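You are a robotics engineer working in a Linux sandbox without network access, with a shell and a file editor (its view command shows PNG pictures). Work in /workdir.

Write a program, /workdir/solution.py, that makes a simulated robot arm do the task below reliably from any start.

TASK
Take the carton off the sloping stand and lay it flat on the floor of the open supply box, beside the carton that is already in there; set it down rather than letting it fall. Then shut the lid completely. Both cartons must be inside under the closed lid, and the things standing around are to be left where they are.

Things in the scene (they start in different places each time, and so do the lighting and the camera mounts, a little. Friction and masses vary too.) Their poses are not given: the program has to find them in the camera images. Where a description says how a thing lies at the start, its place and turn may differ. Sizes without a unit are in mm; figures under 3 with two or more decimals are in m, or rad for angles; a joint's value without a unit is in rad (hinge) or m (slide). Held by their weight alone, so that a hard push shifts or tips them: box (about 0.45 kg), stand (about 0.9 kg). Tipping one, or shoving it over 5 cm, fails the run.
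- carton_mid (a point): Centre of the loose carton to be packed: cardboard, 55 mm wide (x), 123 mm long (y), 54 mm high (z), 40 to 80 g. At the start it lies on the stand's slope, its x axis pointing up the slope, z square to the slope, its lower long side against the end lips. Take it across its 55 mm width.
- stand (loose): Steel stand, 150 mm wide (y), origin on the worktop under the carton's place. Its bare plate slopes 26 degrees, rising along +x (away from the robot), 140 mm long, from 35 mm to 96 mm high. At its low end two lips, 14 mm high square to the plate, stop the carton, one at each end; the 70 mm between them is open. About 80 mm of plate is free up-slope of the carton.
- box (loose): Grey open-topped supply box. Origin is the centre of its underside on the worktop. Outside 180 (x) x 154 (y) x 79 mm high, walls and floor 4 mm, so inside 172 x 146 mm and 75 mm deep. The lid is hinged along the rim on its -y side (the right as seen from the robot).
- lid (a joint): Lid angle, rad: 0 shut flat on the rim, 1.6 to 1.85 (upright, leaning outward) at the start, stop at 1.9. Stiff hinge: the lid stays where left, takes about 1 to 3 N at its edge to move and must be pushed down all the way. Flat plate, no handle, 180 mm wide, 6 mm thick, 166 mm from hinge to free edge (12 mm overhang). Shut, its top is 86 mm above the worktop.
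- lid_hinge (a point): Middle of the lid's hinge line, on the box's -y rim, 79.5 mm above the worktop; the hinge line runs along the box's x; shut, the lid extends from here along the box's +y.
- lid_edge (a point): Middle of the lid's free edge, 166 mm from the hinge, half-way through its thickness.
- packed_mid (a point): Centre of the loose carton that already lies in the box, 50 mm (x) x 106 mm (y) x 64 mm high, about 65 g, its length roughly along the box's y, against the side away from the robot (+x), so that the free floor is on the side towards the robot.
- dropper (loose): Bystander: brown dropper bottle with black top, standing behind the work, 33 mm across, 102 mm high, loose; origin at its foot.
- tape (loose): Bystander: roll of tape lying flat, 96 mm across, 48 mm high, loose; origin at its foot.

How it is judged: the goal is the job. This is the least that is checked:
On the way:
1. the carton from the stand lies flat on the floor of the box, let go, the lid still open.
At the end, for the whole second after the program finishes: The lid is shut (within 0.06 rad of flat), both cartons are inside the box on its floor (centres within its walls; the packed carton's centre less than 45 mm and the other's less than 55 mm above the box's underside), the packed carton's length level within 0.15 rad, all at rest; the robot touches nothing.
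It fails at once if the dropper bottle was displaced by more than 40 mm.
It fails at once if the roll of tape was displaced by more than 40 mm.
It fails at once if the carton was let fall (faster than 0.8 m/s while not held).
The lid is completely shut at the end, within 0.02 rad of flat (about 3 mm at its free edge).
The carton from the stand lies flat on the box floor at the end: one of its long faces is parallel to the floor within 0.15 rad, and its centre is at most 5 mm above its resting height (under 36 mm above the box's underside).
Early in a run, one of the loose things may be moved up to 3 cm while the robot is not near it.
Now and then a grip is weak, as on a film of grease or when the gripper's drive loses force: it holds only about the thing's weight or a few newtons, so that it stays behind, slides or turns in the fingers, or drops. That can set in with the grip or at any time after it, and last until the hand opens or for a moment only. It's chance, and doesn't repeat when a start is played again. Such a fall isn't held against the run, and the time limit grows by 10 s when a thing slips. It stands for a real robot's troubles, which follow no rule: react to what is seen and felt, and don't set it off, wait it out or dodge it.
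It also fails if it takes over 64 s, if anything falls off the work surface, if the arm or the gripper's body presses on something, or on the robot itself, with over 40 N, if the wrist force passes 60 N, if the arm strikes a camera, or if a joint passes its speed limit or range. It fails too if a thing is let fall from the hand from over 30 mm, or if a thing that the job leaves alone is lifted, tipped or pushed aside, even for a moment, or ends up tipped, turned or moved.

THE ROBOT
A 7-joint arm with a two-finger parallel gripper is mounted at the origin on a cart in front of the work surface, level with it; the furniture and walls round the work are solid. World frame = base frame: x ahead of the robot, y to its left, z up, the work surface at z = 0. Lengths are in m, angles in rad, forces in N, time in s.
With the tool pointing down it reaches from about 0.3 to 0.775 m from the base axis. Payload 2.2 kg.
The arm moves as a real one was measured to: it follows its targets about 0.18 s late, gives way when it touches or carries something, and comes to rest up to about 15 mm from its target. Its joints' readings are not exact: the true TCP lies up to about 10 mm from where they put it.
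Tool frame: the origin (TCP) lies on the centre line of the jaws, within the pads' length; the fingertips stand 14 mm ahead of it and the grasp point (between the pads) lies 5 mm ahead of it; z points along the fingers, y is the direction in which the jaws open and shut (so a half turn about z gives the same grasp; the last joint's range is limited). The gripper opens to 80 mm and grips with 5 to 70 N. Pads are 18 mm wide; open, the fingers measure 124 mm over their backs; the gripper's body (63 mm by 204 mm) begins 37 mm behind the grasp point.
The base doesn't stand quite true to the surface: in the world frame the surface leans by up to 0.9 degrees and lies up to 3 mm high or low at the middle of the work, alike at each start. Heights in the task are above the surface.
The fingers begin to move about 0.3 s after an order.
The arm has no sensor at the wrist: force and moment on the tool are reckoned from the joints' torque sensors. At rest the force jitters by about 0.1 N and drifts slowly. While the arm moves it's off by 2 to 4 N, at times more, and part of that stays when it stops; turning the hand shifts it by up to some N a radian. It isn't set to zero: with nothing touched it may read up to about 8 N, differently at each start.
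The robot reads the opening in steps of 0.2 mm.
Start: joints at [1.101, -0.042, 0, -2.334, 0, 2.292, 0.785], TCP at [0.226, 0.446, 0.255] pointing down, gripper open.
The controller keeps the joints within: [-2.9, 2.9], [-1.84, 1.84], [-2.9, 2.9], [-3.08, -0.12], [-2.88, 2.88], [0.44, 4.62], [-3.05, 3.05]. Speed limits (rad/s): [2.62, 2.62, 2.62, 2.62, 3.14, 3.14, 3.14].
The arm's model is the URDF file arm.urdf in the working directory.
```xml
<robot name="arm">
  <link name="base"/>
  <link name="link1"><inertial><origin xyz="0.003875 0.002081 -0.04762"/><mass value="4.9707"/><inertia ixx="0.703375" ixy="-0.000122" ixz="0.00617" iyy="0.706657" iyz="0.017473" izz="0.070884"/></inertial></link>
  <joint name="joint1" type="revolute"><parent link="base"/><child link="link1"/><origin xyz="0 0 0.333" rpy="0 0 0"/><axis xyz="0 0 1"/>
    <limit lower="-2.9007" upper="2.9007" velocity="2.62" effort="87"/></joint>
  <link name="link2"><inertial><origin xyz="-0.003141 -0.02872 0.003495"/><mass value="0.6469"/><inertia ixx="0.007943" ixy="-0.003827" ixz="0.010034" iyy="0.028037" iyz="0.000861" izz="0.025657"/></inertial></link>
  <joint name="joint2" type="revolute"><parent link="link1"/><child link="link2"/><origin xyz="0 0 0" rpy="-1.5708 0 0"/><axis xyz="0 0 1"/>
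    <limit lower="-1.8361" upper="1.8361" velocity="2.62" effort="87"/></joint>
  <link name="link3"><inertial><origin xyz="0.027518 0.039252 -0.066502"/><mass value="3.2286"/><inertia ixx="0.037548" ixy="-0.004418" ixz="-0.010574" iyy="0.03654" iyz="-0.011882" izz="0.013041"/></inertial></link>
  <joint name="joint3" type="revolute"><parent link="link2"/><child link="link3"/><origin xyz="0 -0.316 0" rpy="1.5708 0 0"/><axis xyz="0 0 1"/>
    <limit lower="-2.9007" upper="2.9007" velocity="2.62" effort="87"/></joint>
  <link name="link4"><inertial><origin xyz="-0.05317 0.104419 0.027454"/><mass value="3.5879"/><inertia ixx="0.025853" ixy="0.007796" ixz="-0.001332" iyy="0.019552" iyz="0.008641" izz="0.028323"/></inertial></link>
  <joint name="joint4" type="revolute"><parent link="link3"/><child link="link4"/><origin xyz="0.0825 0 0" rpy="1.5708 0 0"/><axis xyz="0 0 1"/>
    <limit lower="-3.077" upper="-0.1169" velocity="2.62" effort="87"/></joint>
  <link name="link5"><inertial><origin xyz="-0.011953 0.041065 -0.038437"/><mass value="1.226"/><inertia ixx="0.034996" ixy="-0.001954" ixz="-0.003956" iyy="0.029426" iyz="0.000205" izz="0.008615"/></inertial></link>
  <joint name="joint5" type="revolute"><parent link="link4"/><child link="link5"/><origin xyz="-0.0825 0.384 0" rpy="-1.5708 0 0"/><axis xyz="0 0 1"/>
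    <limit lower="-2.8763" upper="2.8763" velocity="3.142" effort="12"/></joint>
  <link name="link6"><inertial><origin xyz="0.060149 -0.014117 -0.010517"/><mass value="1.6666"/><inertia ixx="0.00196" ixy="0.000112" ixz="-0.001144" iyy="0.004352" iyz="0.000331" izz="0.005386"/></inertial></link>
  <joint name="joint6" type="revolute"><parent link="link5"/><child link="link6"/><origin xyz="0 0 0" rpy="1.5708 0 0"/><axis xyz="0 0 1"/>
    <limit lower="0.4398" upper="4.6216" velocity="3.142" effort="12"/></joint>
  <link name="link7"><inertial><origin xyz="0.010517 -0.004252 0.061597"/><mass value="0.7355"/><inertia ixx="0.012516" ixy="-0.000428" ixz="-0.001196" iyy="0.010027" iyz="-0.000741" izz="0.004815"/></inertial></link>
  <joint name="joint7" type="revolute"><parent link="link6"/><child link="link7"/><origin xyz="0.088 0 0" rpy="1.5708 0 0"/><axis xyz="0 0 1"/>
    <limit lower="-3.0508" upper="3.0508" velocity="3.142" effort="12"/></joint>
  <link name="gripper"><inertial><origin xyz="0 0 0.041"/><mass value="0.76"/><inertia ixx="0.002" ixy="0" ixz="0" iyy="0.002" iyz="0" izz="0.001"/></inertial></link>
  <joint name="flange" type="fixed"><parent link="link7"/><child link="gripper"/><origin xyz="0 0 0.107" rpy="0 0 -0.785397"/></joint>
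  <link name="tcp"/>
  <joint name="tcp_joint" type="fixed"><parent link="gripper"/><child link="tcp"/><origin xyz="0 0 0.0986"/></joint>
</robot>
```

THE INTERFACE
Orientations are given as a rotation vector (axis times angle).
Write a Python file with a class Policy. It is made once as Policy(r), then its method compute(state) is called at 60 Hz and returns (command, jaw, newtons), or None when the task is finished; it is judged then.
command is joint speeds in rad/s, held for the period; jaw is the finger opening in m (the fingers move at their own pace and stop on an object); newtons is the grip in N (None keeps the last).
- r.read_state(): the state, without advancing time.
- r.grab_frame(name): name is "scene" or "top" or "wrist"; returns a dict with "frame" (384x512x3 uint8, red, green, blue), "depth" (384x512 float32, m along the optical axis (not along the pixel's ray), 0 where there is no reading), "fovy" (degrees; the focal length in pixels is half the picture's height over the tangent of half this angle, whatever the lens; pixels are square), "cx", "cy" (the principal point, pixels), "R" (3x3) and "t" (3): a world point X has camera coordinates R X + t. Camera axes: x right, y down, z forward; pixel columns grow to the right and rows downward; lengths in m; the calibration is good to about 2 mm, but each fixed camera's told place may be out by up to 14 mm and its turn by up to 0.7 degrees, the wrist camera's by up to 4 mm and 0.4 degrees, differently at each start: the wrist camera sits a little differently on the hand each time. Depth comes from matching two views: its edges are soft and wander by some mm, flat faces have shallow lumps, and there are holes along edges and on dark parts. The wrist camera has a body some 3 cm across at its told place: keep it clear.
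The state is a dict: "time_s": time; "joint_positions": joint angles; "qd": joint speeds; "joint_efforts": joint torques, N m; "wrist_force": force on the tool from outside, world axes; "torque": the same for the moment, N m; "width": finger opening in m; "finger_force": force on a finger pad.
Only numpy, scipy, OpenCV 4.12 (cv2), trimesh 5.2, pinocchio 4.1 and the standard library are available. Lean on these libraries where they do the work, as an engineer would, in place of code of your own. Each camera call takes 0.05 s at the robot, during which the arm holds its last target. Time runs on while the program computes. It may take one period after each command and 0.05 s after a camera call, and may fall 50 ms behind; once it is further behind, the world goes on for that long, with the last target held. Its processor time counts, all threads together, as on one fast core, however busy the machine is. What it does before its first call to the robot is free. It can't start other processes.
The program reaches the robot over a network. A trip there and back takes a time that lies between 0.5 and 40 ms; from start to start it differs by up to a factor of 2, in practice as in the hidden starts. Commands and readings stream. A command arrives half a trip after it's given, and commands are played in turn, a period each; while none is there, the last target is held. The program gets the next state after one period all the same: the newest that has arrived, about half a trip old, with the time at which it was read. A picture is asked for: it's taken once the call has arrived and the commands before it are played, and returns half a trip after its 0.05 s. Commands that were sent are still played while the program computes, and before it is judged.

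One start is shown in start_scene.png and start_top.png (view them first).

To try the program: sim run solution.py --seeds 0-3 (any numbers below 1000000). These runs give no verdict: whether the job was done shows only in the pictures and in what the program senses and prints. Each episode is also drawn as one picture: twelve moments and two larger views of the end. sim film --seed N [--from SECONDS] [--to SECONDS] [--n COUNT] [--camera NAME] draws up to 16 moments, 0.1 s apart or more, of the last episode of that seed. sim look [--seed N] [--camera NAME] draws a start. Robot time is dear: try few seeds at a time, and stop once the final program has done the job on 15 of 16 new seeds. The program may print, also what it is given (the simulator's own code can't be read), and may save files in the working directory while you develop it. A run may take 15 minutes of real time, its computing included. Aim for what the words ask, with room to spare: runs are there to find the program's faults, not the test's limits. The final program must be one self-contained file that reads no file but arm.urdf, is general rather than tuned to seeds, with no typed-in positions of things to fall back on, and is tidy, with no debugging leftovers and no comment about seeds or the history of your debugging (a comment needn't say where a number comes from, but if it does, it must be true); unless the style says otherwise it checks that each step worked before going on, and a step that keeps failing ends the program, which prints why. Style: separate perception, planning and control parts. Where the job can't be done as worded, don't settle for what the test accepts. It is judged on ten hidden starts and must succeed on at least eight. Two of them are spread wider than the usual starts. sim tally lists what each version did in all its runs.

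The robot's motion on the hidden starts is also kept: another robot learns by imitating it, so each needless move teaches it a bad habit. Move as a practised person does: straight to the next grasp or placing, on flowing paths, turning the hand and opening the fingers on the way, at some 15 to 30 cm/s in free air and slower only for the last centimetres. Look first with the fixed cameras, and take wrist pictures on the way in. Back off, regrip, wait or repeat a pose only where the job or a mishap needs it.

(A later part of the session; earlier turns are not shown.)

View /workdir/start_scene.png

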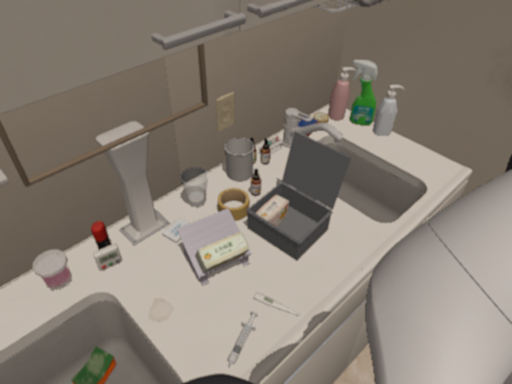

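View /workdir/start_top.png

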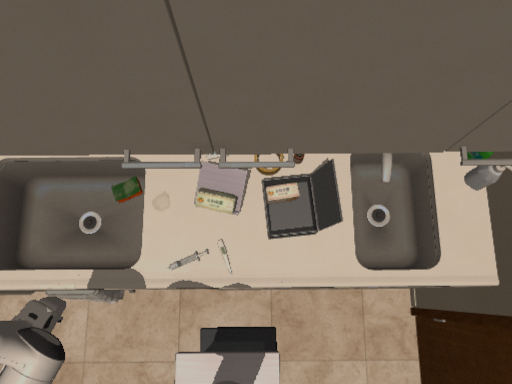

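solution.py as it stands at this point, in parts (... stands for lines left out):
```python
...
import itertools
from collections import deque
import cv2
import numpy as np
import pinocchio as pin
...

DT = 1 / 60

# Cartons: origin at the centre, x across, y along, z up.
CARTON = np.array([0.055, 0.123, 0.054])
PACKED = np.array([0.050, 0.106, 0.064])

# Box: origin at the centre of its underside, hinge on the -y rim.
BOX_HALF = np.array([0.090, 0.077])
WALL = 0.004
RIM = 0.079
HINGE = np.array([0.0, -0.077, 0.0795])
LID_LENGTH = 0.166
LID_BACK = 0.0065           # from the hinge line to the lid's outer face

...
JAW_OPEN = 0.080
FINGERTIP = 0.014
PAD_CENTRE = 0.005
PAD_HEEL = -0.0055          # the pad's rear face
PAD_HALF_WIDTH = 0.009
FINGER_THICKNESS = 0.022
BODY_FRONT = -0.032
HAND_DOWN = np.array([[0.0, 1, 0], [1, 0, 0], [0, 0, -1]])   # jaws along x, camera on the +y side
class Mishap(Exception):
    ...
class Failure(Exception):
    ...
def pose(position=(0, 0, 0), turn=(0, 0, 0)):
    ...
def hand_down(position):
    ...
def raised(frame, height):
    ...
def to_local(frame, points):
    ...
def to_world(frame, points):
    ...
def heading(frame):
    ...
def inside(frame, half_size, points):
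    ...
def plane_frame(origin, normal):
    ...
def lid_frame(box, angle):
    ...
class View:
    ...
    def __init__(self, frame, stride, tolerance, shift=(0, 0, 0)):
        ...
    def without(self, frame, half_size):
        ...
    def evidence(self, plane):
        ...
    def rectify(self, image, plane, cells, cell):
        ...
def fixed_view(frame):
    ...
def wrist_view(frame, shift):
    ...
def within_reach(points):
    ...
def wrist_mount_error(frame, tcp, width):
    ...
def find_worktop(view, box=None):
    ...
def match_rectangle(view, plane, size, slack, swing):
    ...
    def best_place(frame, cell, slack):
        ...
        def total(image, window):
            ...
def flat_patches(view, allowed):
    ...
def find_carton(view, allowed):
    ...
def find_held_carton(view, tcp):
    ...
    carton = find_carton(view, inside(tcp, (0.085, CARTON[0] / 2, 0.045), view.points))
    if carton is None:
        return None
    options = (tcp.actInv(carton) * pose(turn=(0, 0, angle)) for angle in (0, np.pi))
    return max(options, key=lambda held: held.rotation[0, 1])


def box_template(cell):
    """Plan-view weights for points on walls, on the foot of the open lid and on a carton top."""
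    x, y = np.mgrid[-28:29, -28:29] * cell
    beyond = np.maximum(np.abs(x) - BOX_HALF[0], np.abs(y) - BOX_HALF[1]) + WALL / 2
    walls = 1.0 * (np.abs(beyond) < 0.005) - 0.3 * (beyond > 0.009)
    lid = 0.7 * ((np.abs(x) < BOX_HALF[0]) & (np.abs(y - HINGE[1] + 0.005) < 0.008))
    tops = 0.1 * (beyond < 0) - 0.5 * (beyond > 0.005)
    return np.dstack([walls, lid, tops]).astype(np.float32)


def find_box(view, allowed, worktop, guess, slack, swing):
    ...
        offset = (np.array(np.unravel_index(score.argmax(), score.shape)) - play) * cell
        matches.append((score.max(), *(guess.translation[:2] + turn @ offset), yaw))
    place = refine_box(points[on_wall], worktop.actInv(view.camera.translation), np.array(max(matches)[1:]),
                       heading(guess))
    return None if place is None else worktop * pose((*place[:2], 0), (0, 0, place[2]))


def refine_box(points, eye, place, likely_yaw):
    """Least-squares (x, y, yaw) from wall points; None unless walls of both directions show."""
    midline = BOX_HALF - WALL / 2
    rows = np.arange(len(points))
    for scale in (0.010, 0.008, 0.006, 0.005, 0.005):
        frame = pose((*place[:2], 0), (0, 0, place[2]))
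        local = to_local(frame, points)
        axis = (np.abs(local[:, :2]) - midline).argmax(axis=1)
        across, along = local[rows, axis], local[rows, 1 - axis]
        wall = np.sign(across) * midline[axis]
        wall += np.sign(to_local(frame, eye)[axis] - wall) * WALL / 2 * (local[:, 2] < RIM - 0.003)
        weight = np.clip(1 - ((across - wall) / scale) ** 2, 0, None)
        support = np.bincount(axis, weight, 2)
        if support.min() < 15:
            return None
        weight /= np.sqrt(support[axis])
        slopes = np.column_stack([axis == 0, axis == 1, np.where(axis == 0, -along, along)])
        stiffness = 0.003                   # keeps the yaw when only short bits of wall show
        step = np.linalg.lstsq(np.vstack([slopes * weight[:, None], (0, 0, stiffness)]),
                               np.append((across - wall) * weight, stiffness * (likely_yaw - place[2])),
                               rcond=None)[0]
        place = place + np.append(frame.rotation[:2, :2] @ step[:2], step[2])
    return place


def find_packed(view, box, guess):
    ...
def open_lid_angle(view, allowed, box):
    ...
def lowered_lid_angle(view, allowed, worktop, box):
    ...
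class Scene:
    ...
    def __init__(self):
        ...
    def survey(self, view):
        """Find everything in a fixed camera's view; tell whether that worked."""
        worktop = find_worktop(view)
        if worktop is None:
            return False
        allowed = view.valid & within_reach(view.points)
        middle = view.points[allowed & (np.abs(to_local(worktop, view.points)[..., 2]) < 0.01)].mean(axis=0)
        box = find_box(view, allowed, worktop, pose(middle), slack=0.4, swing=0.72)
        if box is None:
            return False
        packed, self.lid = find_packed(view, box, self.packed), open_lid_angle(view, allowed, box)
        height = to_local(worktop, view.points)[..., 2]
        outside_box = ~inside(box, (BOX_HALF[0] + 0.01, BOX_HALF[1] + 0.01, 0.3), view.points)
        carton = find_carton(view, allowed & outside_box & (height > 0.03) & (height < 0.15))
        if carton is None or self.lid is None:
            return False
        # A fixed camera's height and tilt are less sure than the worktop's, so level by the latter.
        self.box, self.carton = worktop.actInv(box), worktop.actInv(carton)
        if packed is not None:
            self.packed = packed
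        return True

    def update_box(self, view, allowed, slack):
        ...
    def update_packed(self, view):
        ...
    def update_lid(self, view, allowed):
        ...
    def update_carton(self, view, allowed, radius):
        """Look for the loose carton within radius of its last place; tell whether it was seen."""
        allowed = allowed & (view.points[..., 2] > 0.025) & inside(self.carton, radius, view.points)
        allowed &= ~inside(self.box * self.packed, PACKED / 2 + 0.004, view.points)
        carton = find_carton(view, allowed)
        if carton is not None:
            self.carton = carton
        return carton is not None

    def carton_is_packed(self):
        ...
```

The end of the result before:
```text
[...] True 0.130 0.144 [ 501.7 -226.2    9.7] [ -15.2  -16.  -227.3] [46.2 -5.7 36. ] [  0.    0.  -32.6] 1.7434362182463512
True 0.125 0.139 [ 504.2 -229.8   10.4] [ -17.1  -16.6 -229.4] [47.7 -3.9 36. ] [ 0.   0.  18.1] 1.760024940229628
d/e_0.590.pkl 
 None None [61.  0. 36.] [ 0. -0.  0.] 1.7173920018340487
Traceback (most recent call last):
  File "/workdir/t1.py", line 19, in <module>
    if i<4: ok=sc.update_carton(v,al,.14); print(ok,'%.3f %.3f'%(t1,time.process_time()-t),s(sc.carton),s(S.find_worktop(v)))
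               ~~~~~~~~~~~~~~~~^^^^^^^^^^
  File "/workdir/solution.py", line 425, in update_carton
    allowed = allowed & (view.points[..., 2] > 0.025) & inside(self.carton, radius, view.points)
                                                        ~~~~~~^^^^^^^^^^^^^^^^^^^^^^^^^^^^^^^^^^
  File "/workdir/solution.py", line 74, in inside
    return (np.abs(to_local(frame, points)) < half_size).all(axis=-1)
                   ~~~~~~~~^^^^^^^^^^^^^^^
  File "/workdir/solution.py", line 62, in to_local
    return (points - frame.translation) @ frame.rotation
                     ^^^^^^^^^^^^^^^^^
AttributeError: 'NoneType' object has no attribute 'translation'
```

```bash
cd /workdir; cat > t2.py <<'E'
import pickle,glob,time,numpy as np, solution as S, pinocchio as pin, cv2
np.set_printoptions(precision=1,suppress=True,linewidth=200)
def s(M): return 'None' if M is None else '%s %s'%(M.translation*1000,pin.rpy.matrixToRpy(M.rotation)*1000)
ims=[]
for fn in sorted(glob.glob('d/p*.pkl')):
    D=pickle.load(open(fn,'rb')); v=S.fixed_view(D['scene']); w=S.find_worktop(v); h=S.to_local(w,v.points)[...,2]
    al=v.valid&S.within_reach(v.points)&(h>.03)&(h<.15)&(v.points[...,1]>-.05)&(v.points[...,1]<.3)
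    n=((v.normals*.5+.5)*255).astype(np.uint8); n2=n.copy(); n2[~v.flat]=0; n2[~v.valid]=(0,0,255)
    ims.append(np.vstack([cv2.resize(a[85:160,55:140],None,fx=4,fy=4,interpolation=0) for a in (D['scene']['frame'][::2,::2,::-1],n,n2,cv2.applyColorMap(np.clip(h/.12*255,0,255).astype(np.uint8),cv2.COLORMAP_TURBO))]))
    print(fn)
    for pl,P in S.flat_patches(v,al):
        c,(a,b),dg=cv2.minAreaRect(S.to_local(pl,P)[:,:2].astype(np.float32))
        if a>b:a,b,dg=b,a,dg+90
        sc,f=S.match_rectangle(v,pl*S.pose((*c,0),(0,0,np.radians(dg))),S.CARTON[:2],.03,.12)
        print('  ',len(P),round(a*1000),round(b*1000),round(float(sc),2),s(w.actInv(f)))
cv2.imwrite('a.png',np.hstack(ims))
E
OMP_NUM_THREADS=1 OPENBLAS_NUM_THREADS=1 python t2.py
```

View /workdir/a.png

```text
d/p0_916.pkl
   131 33 91 0.63 [624.5 118.9  99. ] [ -13.9  502.5 2871.3]
   162 39 118 0.71 [706.8  75.8  81.9] [ -20.7  470.2 2895. ]
   54 48 107 0.35 [606.2 121.2  77. ] [-3127.   1182.5  -277.8]
d/p1_920.pkl
   156 61 111 0.67 [703.1  33.   79.6] [  29.6  421.2 2981.7]
   66 27 72 0.45 [611.8  32.1  96.2] [   8.   507.  2974.3]
d/p2_924.pkl
   202 44 120 0.59 [698.6 146.7  79.9] [  -8.6  480.6 3039.3]
   107 25 91 0.48 [609.9 159.4  98.4] [ -24.9  527.  3067.6]
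   28 27 64 0.44 [633.2 223.1  50.5] [1432.5  204.2 3096.5]
   23 46 68 0.33 [592.6 165.   81.6] [-3109.1  1202.6  -100.3]
d/p3_921.pkl
   215 71 122 0.26 [675.4  66.2  82.2] [  17.7 -438.4  137.2]
   64 20 90 0.3 [587.5  32.1 100. ] [  -1.8 -420.9  197.7]
d/p4_953.pkl
   210 49 117 0.4 [628.8  89.9  79.5] [ -25.3  457.5 2907.5]
   95 26 94 0.5 [541.2  99.1  98.8] [  -8.1  447.1 2943.6]
d/p5_956.pkl
   105 40 93 0.46 [695.8  92.9  78.1] [  90.1  417.5 3076.9]
   58 33 62 0.2 [713.3 139.1  83.5] [-321.6 -177.1  534. ]
   98 27 88 0.43 [613.3 126.5  97.7] [ -43.2  630.  2859.5]
   66 48 124 0.38 [600.6 131.9  78.7] [3081.3 1223.4 -324.2]
```

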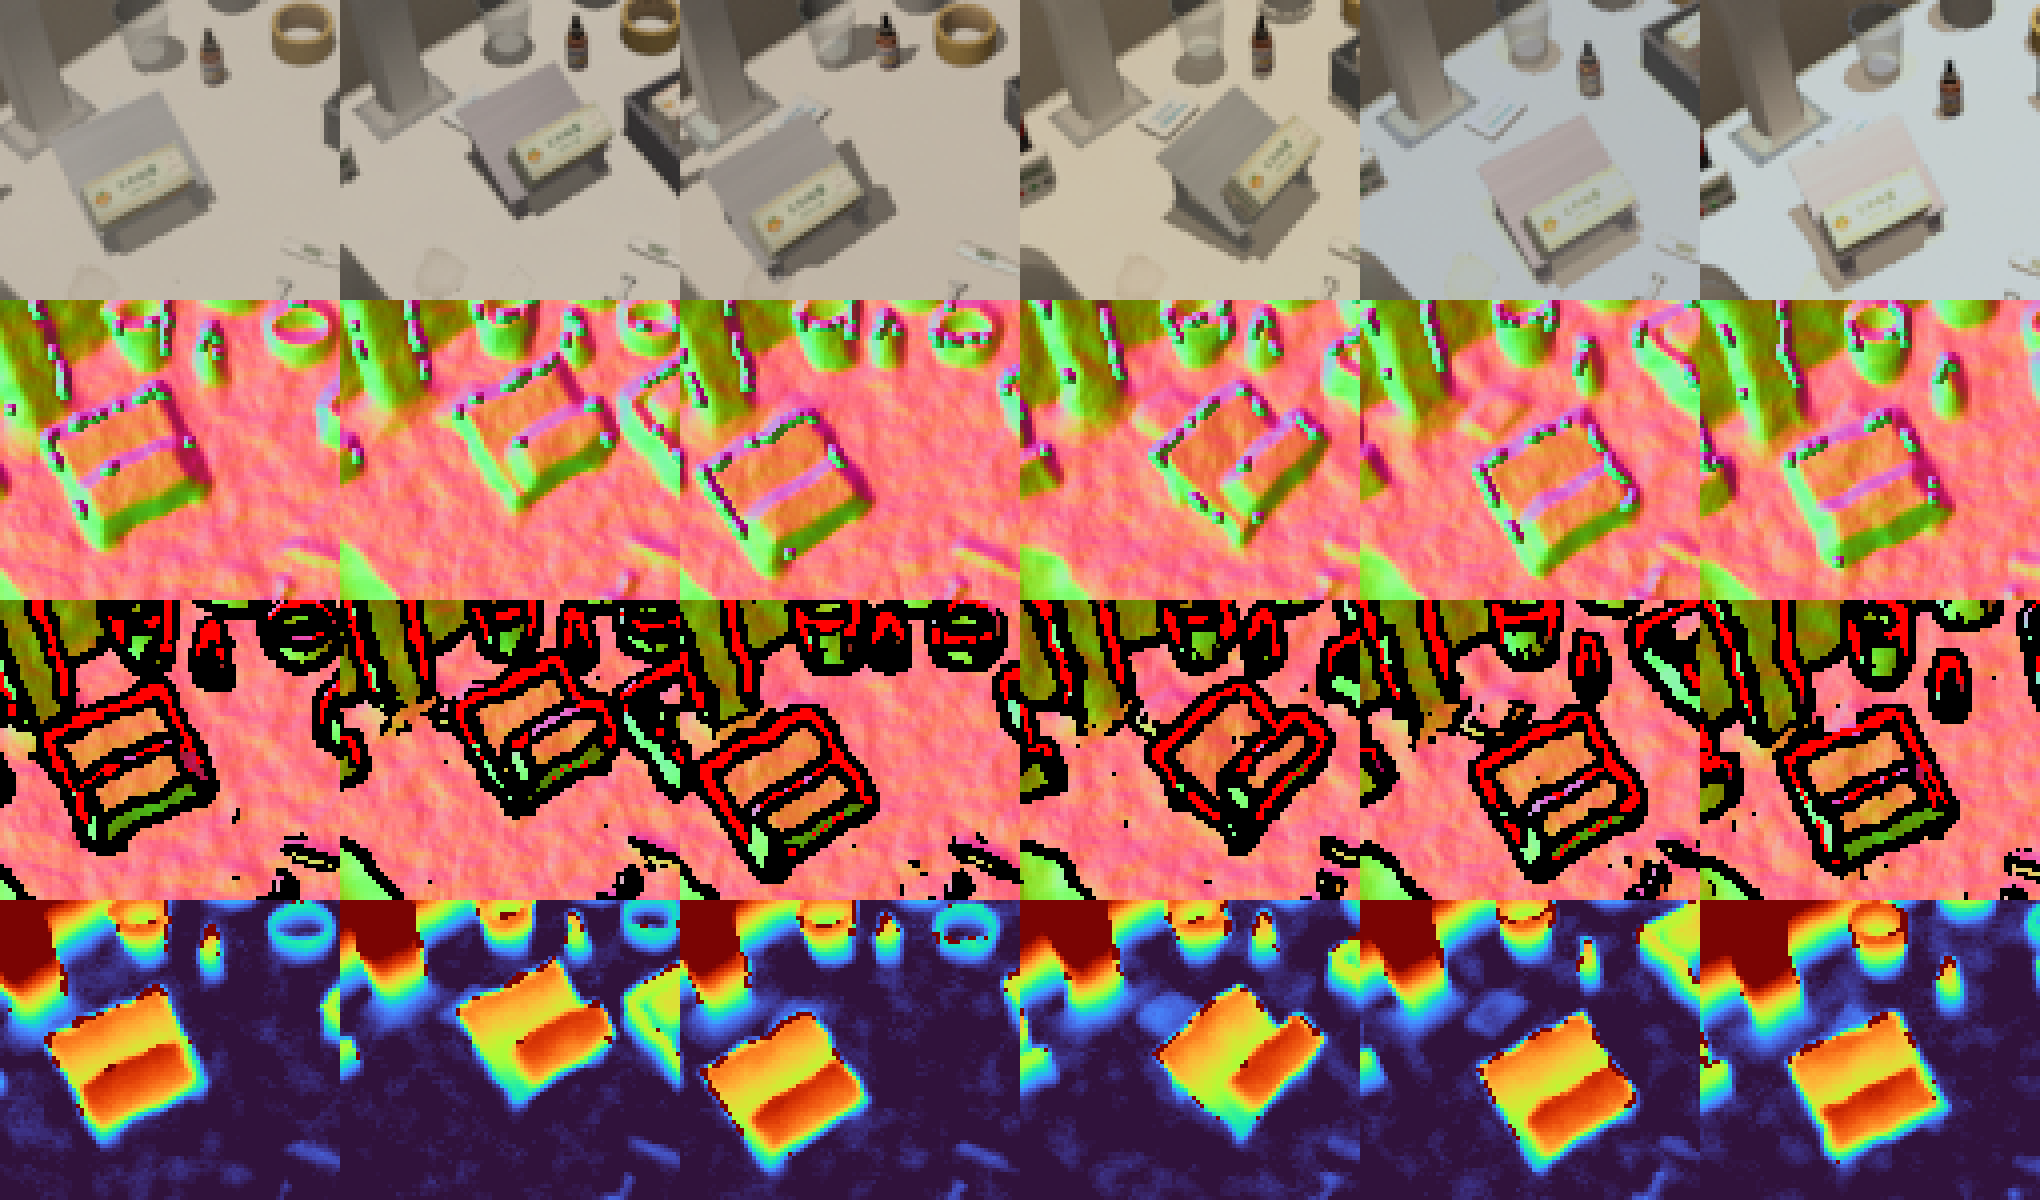

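```bash
cd /workdir; python - <<'E'
s=open('solution.py').read()
a=s.index('def box_template'); b=s.index('def refine_box')
s=s[:a]+'''def match_plan(layers, guess, slack, swing):
    """The (x, y, yaw) within slack and swing of a guess at which a plan-view pattern fits best.

    Each layer is (points, areas). An area (weight, centre, half size) scores the grid cells
    within it that hold any of the layer's points.
    """
    cell = 0.004
    play = round(slack / cell)
    half = play + max(round(max(np.abs(centre) + size) / cell) + 1
                      for _, areas in layers for _, centre, size in areas)
    matches = []
    for yaw in heading(guess) + np.arange(-swing, swing + 0.01, 0.06):
        turn = pose(turn=(0, 0, yaw)).rotation[:2, :2]
        score = np.zeros((2 * play + 1, 2 * play + 1), np.float32)
        for points, areas in layers:
            index = np.round((points[:, :2] - guess.translation[:2]) @ turn / cell).astype(int)
            index = index[(np.abs(index) <= half).all(axis=1)] + half
            plan = np.zeros((2 * half + 1, 2 * half + 1), np.float32)
            plan[index[:, 0], index[:, 1]] = 1
            for weight, centre, size in areas:
                rows, cols = (2 * int(extent / cell) + 1 for extent in size)
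                row, col = (half - play + round(offset / cell) for offset in centre)
                sums = cv2.boxFilter(plan, -1, (cols, rows), normalize=False)
                score += weight * sums[row:row + len(score), col:col + len(score)]
        offset = (np.array(np.unravel_index(score.argmax(), score.shape)) - play) * cell
        matches.append((score.max(), *(guess.translation[:2] + turn @ offset), yaw))
    return np.array(max(matches)[1:])


def find_carton_on_stand(view, allowed, worktop, guess, slack, swing):
    """A rough pose of the carton from the heights of its sloping top and of the plate, or None."""
    points = to_local(worktop, view.points[allowed & (view.normals[..., 2] > 0.7)])

    def between(low, high):
        return points[(points[:, 2] > low) & (points[:, 2] <= high)]

    carton_strip, plate_width = (0.013, CARTON[1] / 2), 0.075
    x, y, yaw = match_plan([
        (between(0.098, 0.120), [(3, (0, 0), carton_strip), (-1, (0, 0), (0.04, 0.09))]),
        (between(0.086, 0.098), [(1, (-0.024, 0), carton_strip), (1, (0.098, 0), (0.010, plate_width))]),
        (between(0.066, 0.086), [(1, (0.066, 0), (0.021, plate_width))]),
    ], worktop.actInv(guess), slack, swing)
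    carton = pose((x, y, STAND_HEIGHT), (0, 0, yaw)) * pose(turn=(0, -STAND_SLOPE, 0))
    on_top = inside(carton * pose((0, 0, CARTON[2] / 2)), (*CARTON[:2] / 2, 0.008), points)
    return worktop * carton if on_top.sum() > 50 else None


def find_box(view, allowed, worktop, guess, slack, swing):
    """The open box's pose from its walls, the foot of its lid and the carton in it, or None."""
    points = to_local(worktop, view.points[allowed])
    z = points[:, 2]
    facing_up = (view.flat & (view.normals[..., 2] > 0.8))[allowed]
    walls = points[(z > 0.015) & (z < RIM + 0.005) & (~facing_up | (z > RIM - 0.005))]
    lid = points[(z > RIM + 0.012) & (z < RIM + 0.045)]
    carton_top = points[facing_up & (np.abs(z - WALL - PACKED[2]) < 0.006)]
    place = match_plan([
        (walls, [(-1, (0, 0), BOX_HALF - 0.008), (1.3, (0, 0), BOX_HALF + 0.004), (-0.3, (0, 0), BOX_HALF + 0.025)]),
        (lid, [(0.7, (0, HINGE[1] - 0.004), (BOX_HALF[0], 0.009))]),
        (carton_top, [(0.6, (0, 0), BOX_HALF), (-0.5, (0, 0), BOX_HALF + 0.025)]),
    ], worktop.actInv(guess), slack, swing)
    place = refine_box(walls, worktop.actInv(view.camera.translation), place)
    return None if place is None else worktop * pose((*place[:2], 0), (0, 0, place[2]))


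'''+s[b:]
s=s.replace('def refine_box(points, eye, place, likely_yaw):','def refine_box(points, eye, place):').replace("    rows = np.arange(len(points))\n","    rows, likely_yaw = np.arange(len(points)), place[2]\n")
s=s.replace('''        allowed = view.valid & within_reach(view.points)
        middle = view.points[allowed & (np.abs(to_local(worktop, view.points)[..., 2]) < 0.01)].mean(axis=0)
        box = find_box(view, allowed, worktop, pose(middle), slack=0.4, swing=0.72)
''','''        height = to_local(worktop, view.points)[..., 2]
        allowed = view.valid & within_reach(view.points) & (height > 0.01) & (height < 0.3)
        middle = pose(np.median(view.points[allowed], axis=0))
        box = find_box(view, allowed, worktop, middle, slack=0.36, swing=0.72)
''').replace('''        height = to_local(worktop, view.points)[..., 2]
        outside_box = ~inside(box, (BOX_HALF[0] + 0.01, BOX_HALF[1] + 0.01, 0.3), view.points)
        carton = find_carton(view, allowed & outside_box & (height > 0.03) & (height < 0.15))
''','''        allowed &= ~inside(box, (*BOX_HALF + 0.01, 0.3), view.points)
        carton = find_carton_on_stand(view, allowed, worktop, middle, slack=0.36, swing=0.72)
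''')
s=s.replace('''
# Box: origin''','''STAND_SLOPE = np.radians(26)
STAND_HEIGHT = 0.074        # of the carton's centre as it rests against the lips

# Box: origin''')
s=s.replace("allowed = allowed & (view.points[..., 2] > 0.025) & inside(self.carton, radius, view.points)","allowed = allowed & within_reach(view.points) & inside(self.carton, radius, view.points)\n        allowed &= view.points[..., 2] > 0.025")
open('solution.py','w').write(s)
E
OMP_NUM_THREADS=1 OPENBLAS_NUM_THREADS=1 python t1.py
```

```text
mount [ 1.7 -1.3  0.8]
scene True 0.190 box [ 472.2 -213.7    0. ] [ -0.   -0.  106.7] carton [634.2 106.8  74. ] [   0.  -453.8 -239.9] pk [43.   9.5 36. ] [ 0.  0. -8.] 1.6473601709453924
top True 0.156 box [ 486.6 -210.1    0. ] [ 0.   0.  93.4] carton [648.5 105.6  74. ] [   0.  -453.8 -240. ] pk [61.  0. 36.] [ 0. -0.  0.] 1.6609401330288858
mount [-0.8 -0.1  1.3]
scene True 0.128 box [ 528.3 -142.4    0. ] [   0.     0.  -161.4] carton [626.9  31.8  74. ] [   0.  -453.8 -120. ] pk [45.4 -1.8 36. ] [  0.    0.  -13.9] 1.8346200472208474
top True 0.120 box [ 522.  -158.3    0. ] [   0.     0.  -164.3] carton [618.6   7.8  74. ] [   0.  -453.8 -180.1] pk [52.4  2.3 36. ] [ 0.   0.  -2.4] 1.8266279626241726
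mount [ 2.4 -0.2 -0.6]
scene True 0.122 box [ 490.8 -210.2   -0. ] [   0.     0.  -230.4] carton [621.7 155.7  74. ] [   0.  -453.8 -120. ] pk [43.1 -2.6 36. ] [ 0.   0.  50.3] 1.74416537310131
top True 0.107 box [ 504.1 -217.7    0. ] [   0.    0. -234.] carton [634.1 142.3  74. ] [   0.  -453.8 -120. ] pk [61.  0. 36.] [ 0. -0.  0.] 1.7702739982784443
mount [0.9 2.9 0.3]
scene True 0.139 box [ 591.9 -225.8    0. ] [  0.    0.  -43.6] carton [594.3  38.7  74. ] [   0.  -453.8  240. ] pk [50.4 -4.3 36. ] [  0.   -0.  110.3] 1.7172010140130423
top True 0.116 box [ 571.9 -209.4    0. ] [  0.    0.  -45.9] carton [577.2  56.9  74. ] [   0.  -453.8   60. ] pk [61.  0. 36.] [ 0. -0.  0.] 1.721746793443144
mount [-1.2  0.2 -3.5]
scene True 0.107 box [ 618.  -235.5   -0. ] [   0.     0.  -148.9] carton [551.   93.5  74. ] [   0.  -453.8 -180. ] pk [61.  0. 36.] [ 0. -0.  0.] 1.6693116846911078
top True 0.099 box [ 607.8 -232.4    0. ] [   0.     0.  -211.4] carton [545.5  92.7  74. ] [   0.  -453.8 -180. ] pk [56.7 12.3 36. ] [  0.    0.  -45.1] 1.719471658400383
mount [-3.5 -0.7 -2. ]
scene True 0.113 box [ 564.4 -255.     0. ] [   0.     0.  -210.5] carton [627.1 119.4  74. ] [   0.  -453.8 -180.1] pk [46.3 -4.9 36. ] [ 0.  -0.  40.2] 1.8080851920716752
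top True 0.111 box [ 551.  -253.3    0. ] [   0.     0.  -248.8] carton [619.8 114.5  74. ] [   0.  -453.8 -300. ] pk [61.  0. 36.] [ 0. -0.  0.] 1.8058463367816422
d/e_0.474.pkl 
 [634.2 106.8  74. ] [   0.  -453.8 -239.9] [ 472.2 -213.7    0. ] [ -0.   -0.  106.7] [43.   9.5 36. ] [ 0.  0. -8.] 1.6473601709453924
True 0.007 0.039 [740.1  78.3  65.8] [  10.3 -453.8 -263.9] [0.  0.  3.6] [10.  -3.2 -0. ]
True 0.004 0.023 [653.1 120.6  82.5] [ -13.4 -494.7 -203.2] [0.  0.  3.3] [ 7.3 -4.4 -0. ]
True 0.005 0.032 [652.8 120.3  82.4] [ -12.8 -496.3 -205.7] [0.  0.  3.4] [ 7.3 -4.1 -0. ]
True 0.004 0.027 [651.8 119.5  82.2] [  31.8 -496.8 -298.5] [0.  0.  3.6] [ 7.8 -3.3 -0. ]
True 0.013 0.020 [ 490.8 -215.     9. ] [-12.7  -5.1 109.9] [46.3 13.7 36. ] [ 0.  -0.  34.5] 1.6473601709453924
True 0.012 0.019 [ 490.6 -219.2    8.7] [-22.4  -0.6 111.7] [45.3 12.7 36. ] [-0.  -0.  31.2] 1.6473601709453924
True 0.012 0.019 [ 490.1 -217.6    8.6] [-20.9  -0.6 114.8] [45.3 11.2 36. ] [ 0.   0.  -4.2] 1.6473601709453924
True 0.016 0.027 [ 491.4 -221.5    8.7] [-23.5  -0.  112.5] [45.3 11.2 36. ] [-0.  -0.   8.8] 1.6489153511273353
d/e_0.490.pkl 
 [621.7 155.7  74. ] [   0.  -453.8 -120. ] [ 490.8 -210.2   -0. ] [   0.     0.  -230.4] [43.1 -2.6 36. ] [ 0.   0.  50.3] 1.74416537310131
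True 0.003 0.020 [726.2 131.   67.8] [  14.4 -463.3  -97.1] [ 0.   0.  -0.1] [ 10.4 -12.3  -0.1]
True 0.003 0.019 [634.8 149.9  83.7] [  43.9 -507.6 -145.9] [ 0.   0.  -0.6] [  9.1 -12.4  -0.1]
True 0.003 0.019 [634.2 150.8  83.3] [  48.6 -509.2 -156.4] [ 0.   0.  -0.4] [  8.7 -11.8  -0.1]
True 0.003 0.015 [633.4 150.5  82.9] [  11.3 -506.5  -76.3] [ 0.   0.  -0.9] [  9.4 -11.2  -0.1]
True 0.012 0.019 [ 502.7 -223.3    9.6] [  -7.1  -18.2 -231.7] [47.  -3.9 36. ] [  0.    0.  -58.1] 1.74416537310131
True 0.014 0.022 [ 502.7 -227.3   10.1] [ -16.4  -16.5 -228.3] [46.5 -5.9 36. ] [  0.    0.  -10.7] 1.74416537310131
True 0.013 0.022 [ 501.7 -226.2    9.7] [ -15.2  -16.1 -227.5] [46.5 -5.9 36. ] [  0.    0.  -23.1] 1.74416537310131
True 0.020 0.033 [ 504.2 -229.8   10.4] [ -17.1  -16.6 -229.4] [47.3 -4.2 36. ] [  0.    0.  -18.9] 1.7600245131095766
d/e_0.590.pkl 
 [594.3  38.7  74. ] [   0.  -453.8  240. ] [ 591.9 -225.8    0. ] [  0.    0.  -43.6] [50.4 -4.3 36. ] [  0.   -0.  110.3] 1.7172010140130423
True 0.005 0.027 [602.4  34.4  86.4] [  -1.6 -511.9  164.8] [0.  0.  3.9] [ 3.9 -8.5 -0. ]
True 0.005 0.027 [600.1  29.7  84.9] [  -4.  -503.4  148. ] [0.  0.  2.7] [-10.7 -11.2   0.1]
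True 0.005 0.025 [599.4  29.6  84.5] [ -16.2 -503.1  170.2] [0.  0.  2.8] [-11.3 -10.9   0.1]
False 0.005 0.018 [599.4  29.6  84.5] [ -16.2 -503.1  170.2] [0.  0.  2.4] [-13.7 -10.8   0.1]
True 0.025 0.040 [ 591.  -236.2   10.4] [-18.9  -9.5 -48.8] [ 50.9 -11.4  36. ] [  0.    0.  -82.5] 1.7172010140130423
True 0.024 0.039 [ 591.3 -238.     9. ] [-22.3  -7.9 -46.1] [50.  -9.3 36. ] [ 0.   0.  -6.3] 1.7172010140130423
True 0.027 0.039 [ 590.7 -236.5    8.9] [-22.   -8.3 -45.4] [49.  -9.8 36. ] [ 0.   0.  -5.9] 1.7172010140130423
True 0.019 0.026 [ 592.3 -240.2    8.9] [-22.4  -8.2 -54.1] [49.  -7.3 36. ] [ 0.  0. -8.] 1.7143834176224941
```

```bash
cd /workdir; cat > t3.py <<'E'
import pickle,glob,time,numpy as np, solution as S, pinocchio as pin, cv2
np.set_printoptions(precision=1,suppress=True,linewidth=200)
def s(M): return 'None' if M is None else '%s %s'%(M.translation*1000,pin.rpy.matrixToRpy(M.rotation)*1000)
rows=[]
for fn in sorted(glob.glob('d/e_*')):
    log,pics=pickle.load(open(fn,'rb')); sc=S.Scene(); sc.survey(S.fixed_view(pics[0])); ims=[]
    for f in [f for f in pics if f['name']=='wrist'][1:5]:
        v=S.wrist_view(f,np.zeros(3)); al=S.inside(sc.carton,.14,v.points)&(v.points[...,2]>.025)&v.valid; print()
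        bb=None
        for pl,P in S.flat_patches(v,al):
            c,(a,b),dg=cv2.minAreaRect(S.to_local(pl,P)[:,:2].astype(np.float32))
            if a>b:a,b,dg=b,a,dg+90
            q,fr=S.match_rectangle(v,pl*S.pose((*c,0),(0,0,np.radians(dg))),S.CARTON[:2],.03,.12)
            print('  ',len(P),round(a*1000),round(b*1000),round(float(q),2),s(fr))
            if bb is None or abs(fr.translation[2]-.106)<abs(bb.translation[2]-.106): bb=fr
        F=384/2/np.tan(np.radians(f['fovy'])/2); P=S.to_world(v.camera,np.dstack([v.ray_x*v.depth,v.ray_y*v.depth,v.depth])); h=S.to_local(bb,P)[...,2]
        col=cv2.applyColorMap(np.clip((h+.006)/.012*255,0,255).astype(np.uint8),cv2.COLORMAP_TURBO); col[v.depth==0]=0
        for im in (col,np.ascontiguousarray(f['frame'][...,::-1])):
            g=v.rectify(im,bb,(240,450),1/3000); cv2.rectangle(g,(120-82,225-184),(120+82,225+184),(255,255,255)); ims.append(g)
    rows.append(np.hstack(ims))
cv2.imwrite('a.png',np.vstack(rows))
E
OMP_NUM_THREADS=1 OPENBLAS_NUM_THREADS=1 python t3.py
```

View /workdir/a.png

```text

   344 45 129 0.78 [728.9  79.2  91.3] [ -10.3  453.8 2877.7]
   321 36 103 0.67 [641.4 122.1 107.1] [ -39.7  493.7 2831.5]
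   35 48 54 0.22 [706.4 168.9  72.8] [-1344.6  1266.9   -55.8]
   70 48 102 0.5 [629.7 127.8  75.1] [-3141.3  1170.6  -264.4]

   615 57 132 0.29 [719.2  78.4  87.4] [ -15.1  459.6 2863.7]
   502 36 104 0.66 [640.9 121.7 107.5] [  13.4  494.7 2938.4]

   626 55 132 0.29 [727.8  96.7  89.2] [ -60.3  455.9 2763.1]
   543 37 106 0.66 [640.6 121.4 107.4] [  12.8  496.3 2935.9]

   1014 55 133 0.67 [728.6  96.5  89.8] [  -9.9  455.3 2878.6]
   1190 41 108 0.68 [639.6 120.6 107.2] [ -31.8  496.8 2843. ]
   89 11 12 -0.02 [530.5 106.8 143.6] [ -56.9 -611.5 2978.3]
   90 11 12 0.02 [642.9  99.7 213.6] [-1506.2   201.5  1297.6]

   393 58 132 0.73 [713.9 129.4  91.5] [ -14.9  463.3 3043.3]
   284 34 102 0.67 [621.9 148.  107.3] [ -22.6  507.6 3042.7]
   36 36 36 0.12 [677.6 207.6  75.5] [-1577.3  1322.7   -57.4]

   634 60 130 0.29 [716.7 149.6  92. ] [  -6.3  466.1 3061.5]
   450 36 105 0.64 [621.6 148.2 106.8] [ -43.9  507.6 2995.7]

   646 65 131 0.28 [715.7 130.4  91.9] [ -12.4  465.2 3047. ]
   486 37 103 0.63 [621.  149.1 106.4] [ -48.6  509.2 2985.2]

   1054 88 140 0.43 [711.6 147.8  89.2] [ -44.9 -463.4   37.2]
   1058 40 108 0.66 [620.3 148.8 106. ] [ -11.3  506.5 3065.3]
   87 11 13 -0.03 [517.3 134.8 142.1] [  10.8 -602.5 2936.5]
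   85 12 12 -0.02 [627.9 116.8 192.9] [-747.3 1467.  2253.7]
   75 35 46 0.39 [678.3 206.1  69. ] [-1433.6  1268.3    54.2]
   24 5 6 -0.02 [635.1 161.9 213.8] [ 2038.7  1451.9 -2835.4]

   436 116 123 0.38 [669.5  66.2  89.8] [  52.4 -459.3   36.7]
   207 34 100 0.64 [586.6  31.5 109.2] [  -1.6 -511.9  164.8]
   52 36 39 0.35 [600.9  97.4  56.2] [ 1512.8   453.  -3019.3]

   791 120 133 0.24 [663.9  37.4  84.9] [ -25.6 -463.5  178.1]
   497 36 107 0.65 [584.6  26.6 107.6] [  -4.  -503.4  148. ]

   829 122 132 0.25 [663.8  37.2  84.8] [ -31.6 -463.1  191.2]
   527 37 105 0.65 [583.9  26.6 107.2] [ -16.2 -503.1  170.2]

   1467 125 136 0.33 [660.4  59.9  84.5] [ -24.1 -462.1  170.9]
   1191 41 109 0.67 [582.6  26.7 106.6] [ -35.7 -500.   206.1]
   96 12 12 -0.02 [502.4 -12.7 140. ] [ 73.2 613.4 253. ]
   94 12 13 0.03 [609.   26.1 209.5] [-1492.4   163.1  1753.4]
   35 5 7 -0.04 [581.7  44.7 222. ] [ 1654.8  1233.1 -2955.7]
   44 33 49 0.27 [606.8  91.6  72.1] [ 1515.4   997.3 -3037.6]
   23 7 7 -0.14 [625.8  49.2 194.8] [-1696.7  1162.7     5.4]
   28 4 11 -0.11 [624.8   3.1 173.2] [  32.2 -408.9   23.7]
   27 4 11 -0.08 [507.8 -14.3 117.1] [ -41.9 -468.2  242.3]
```

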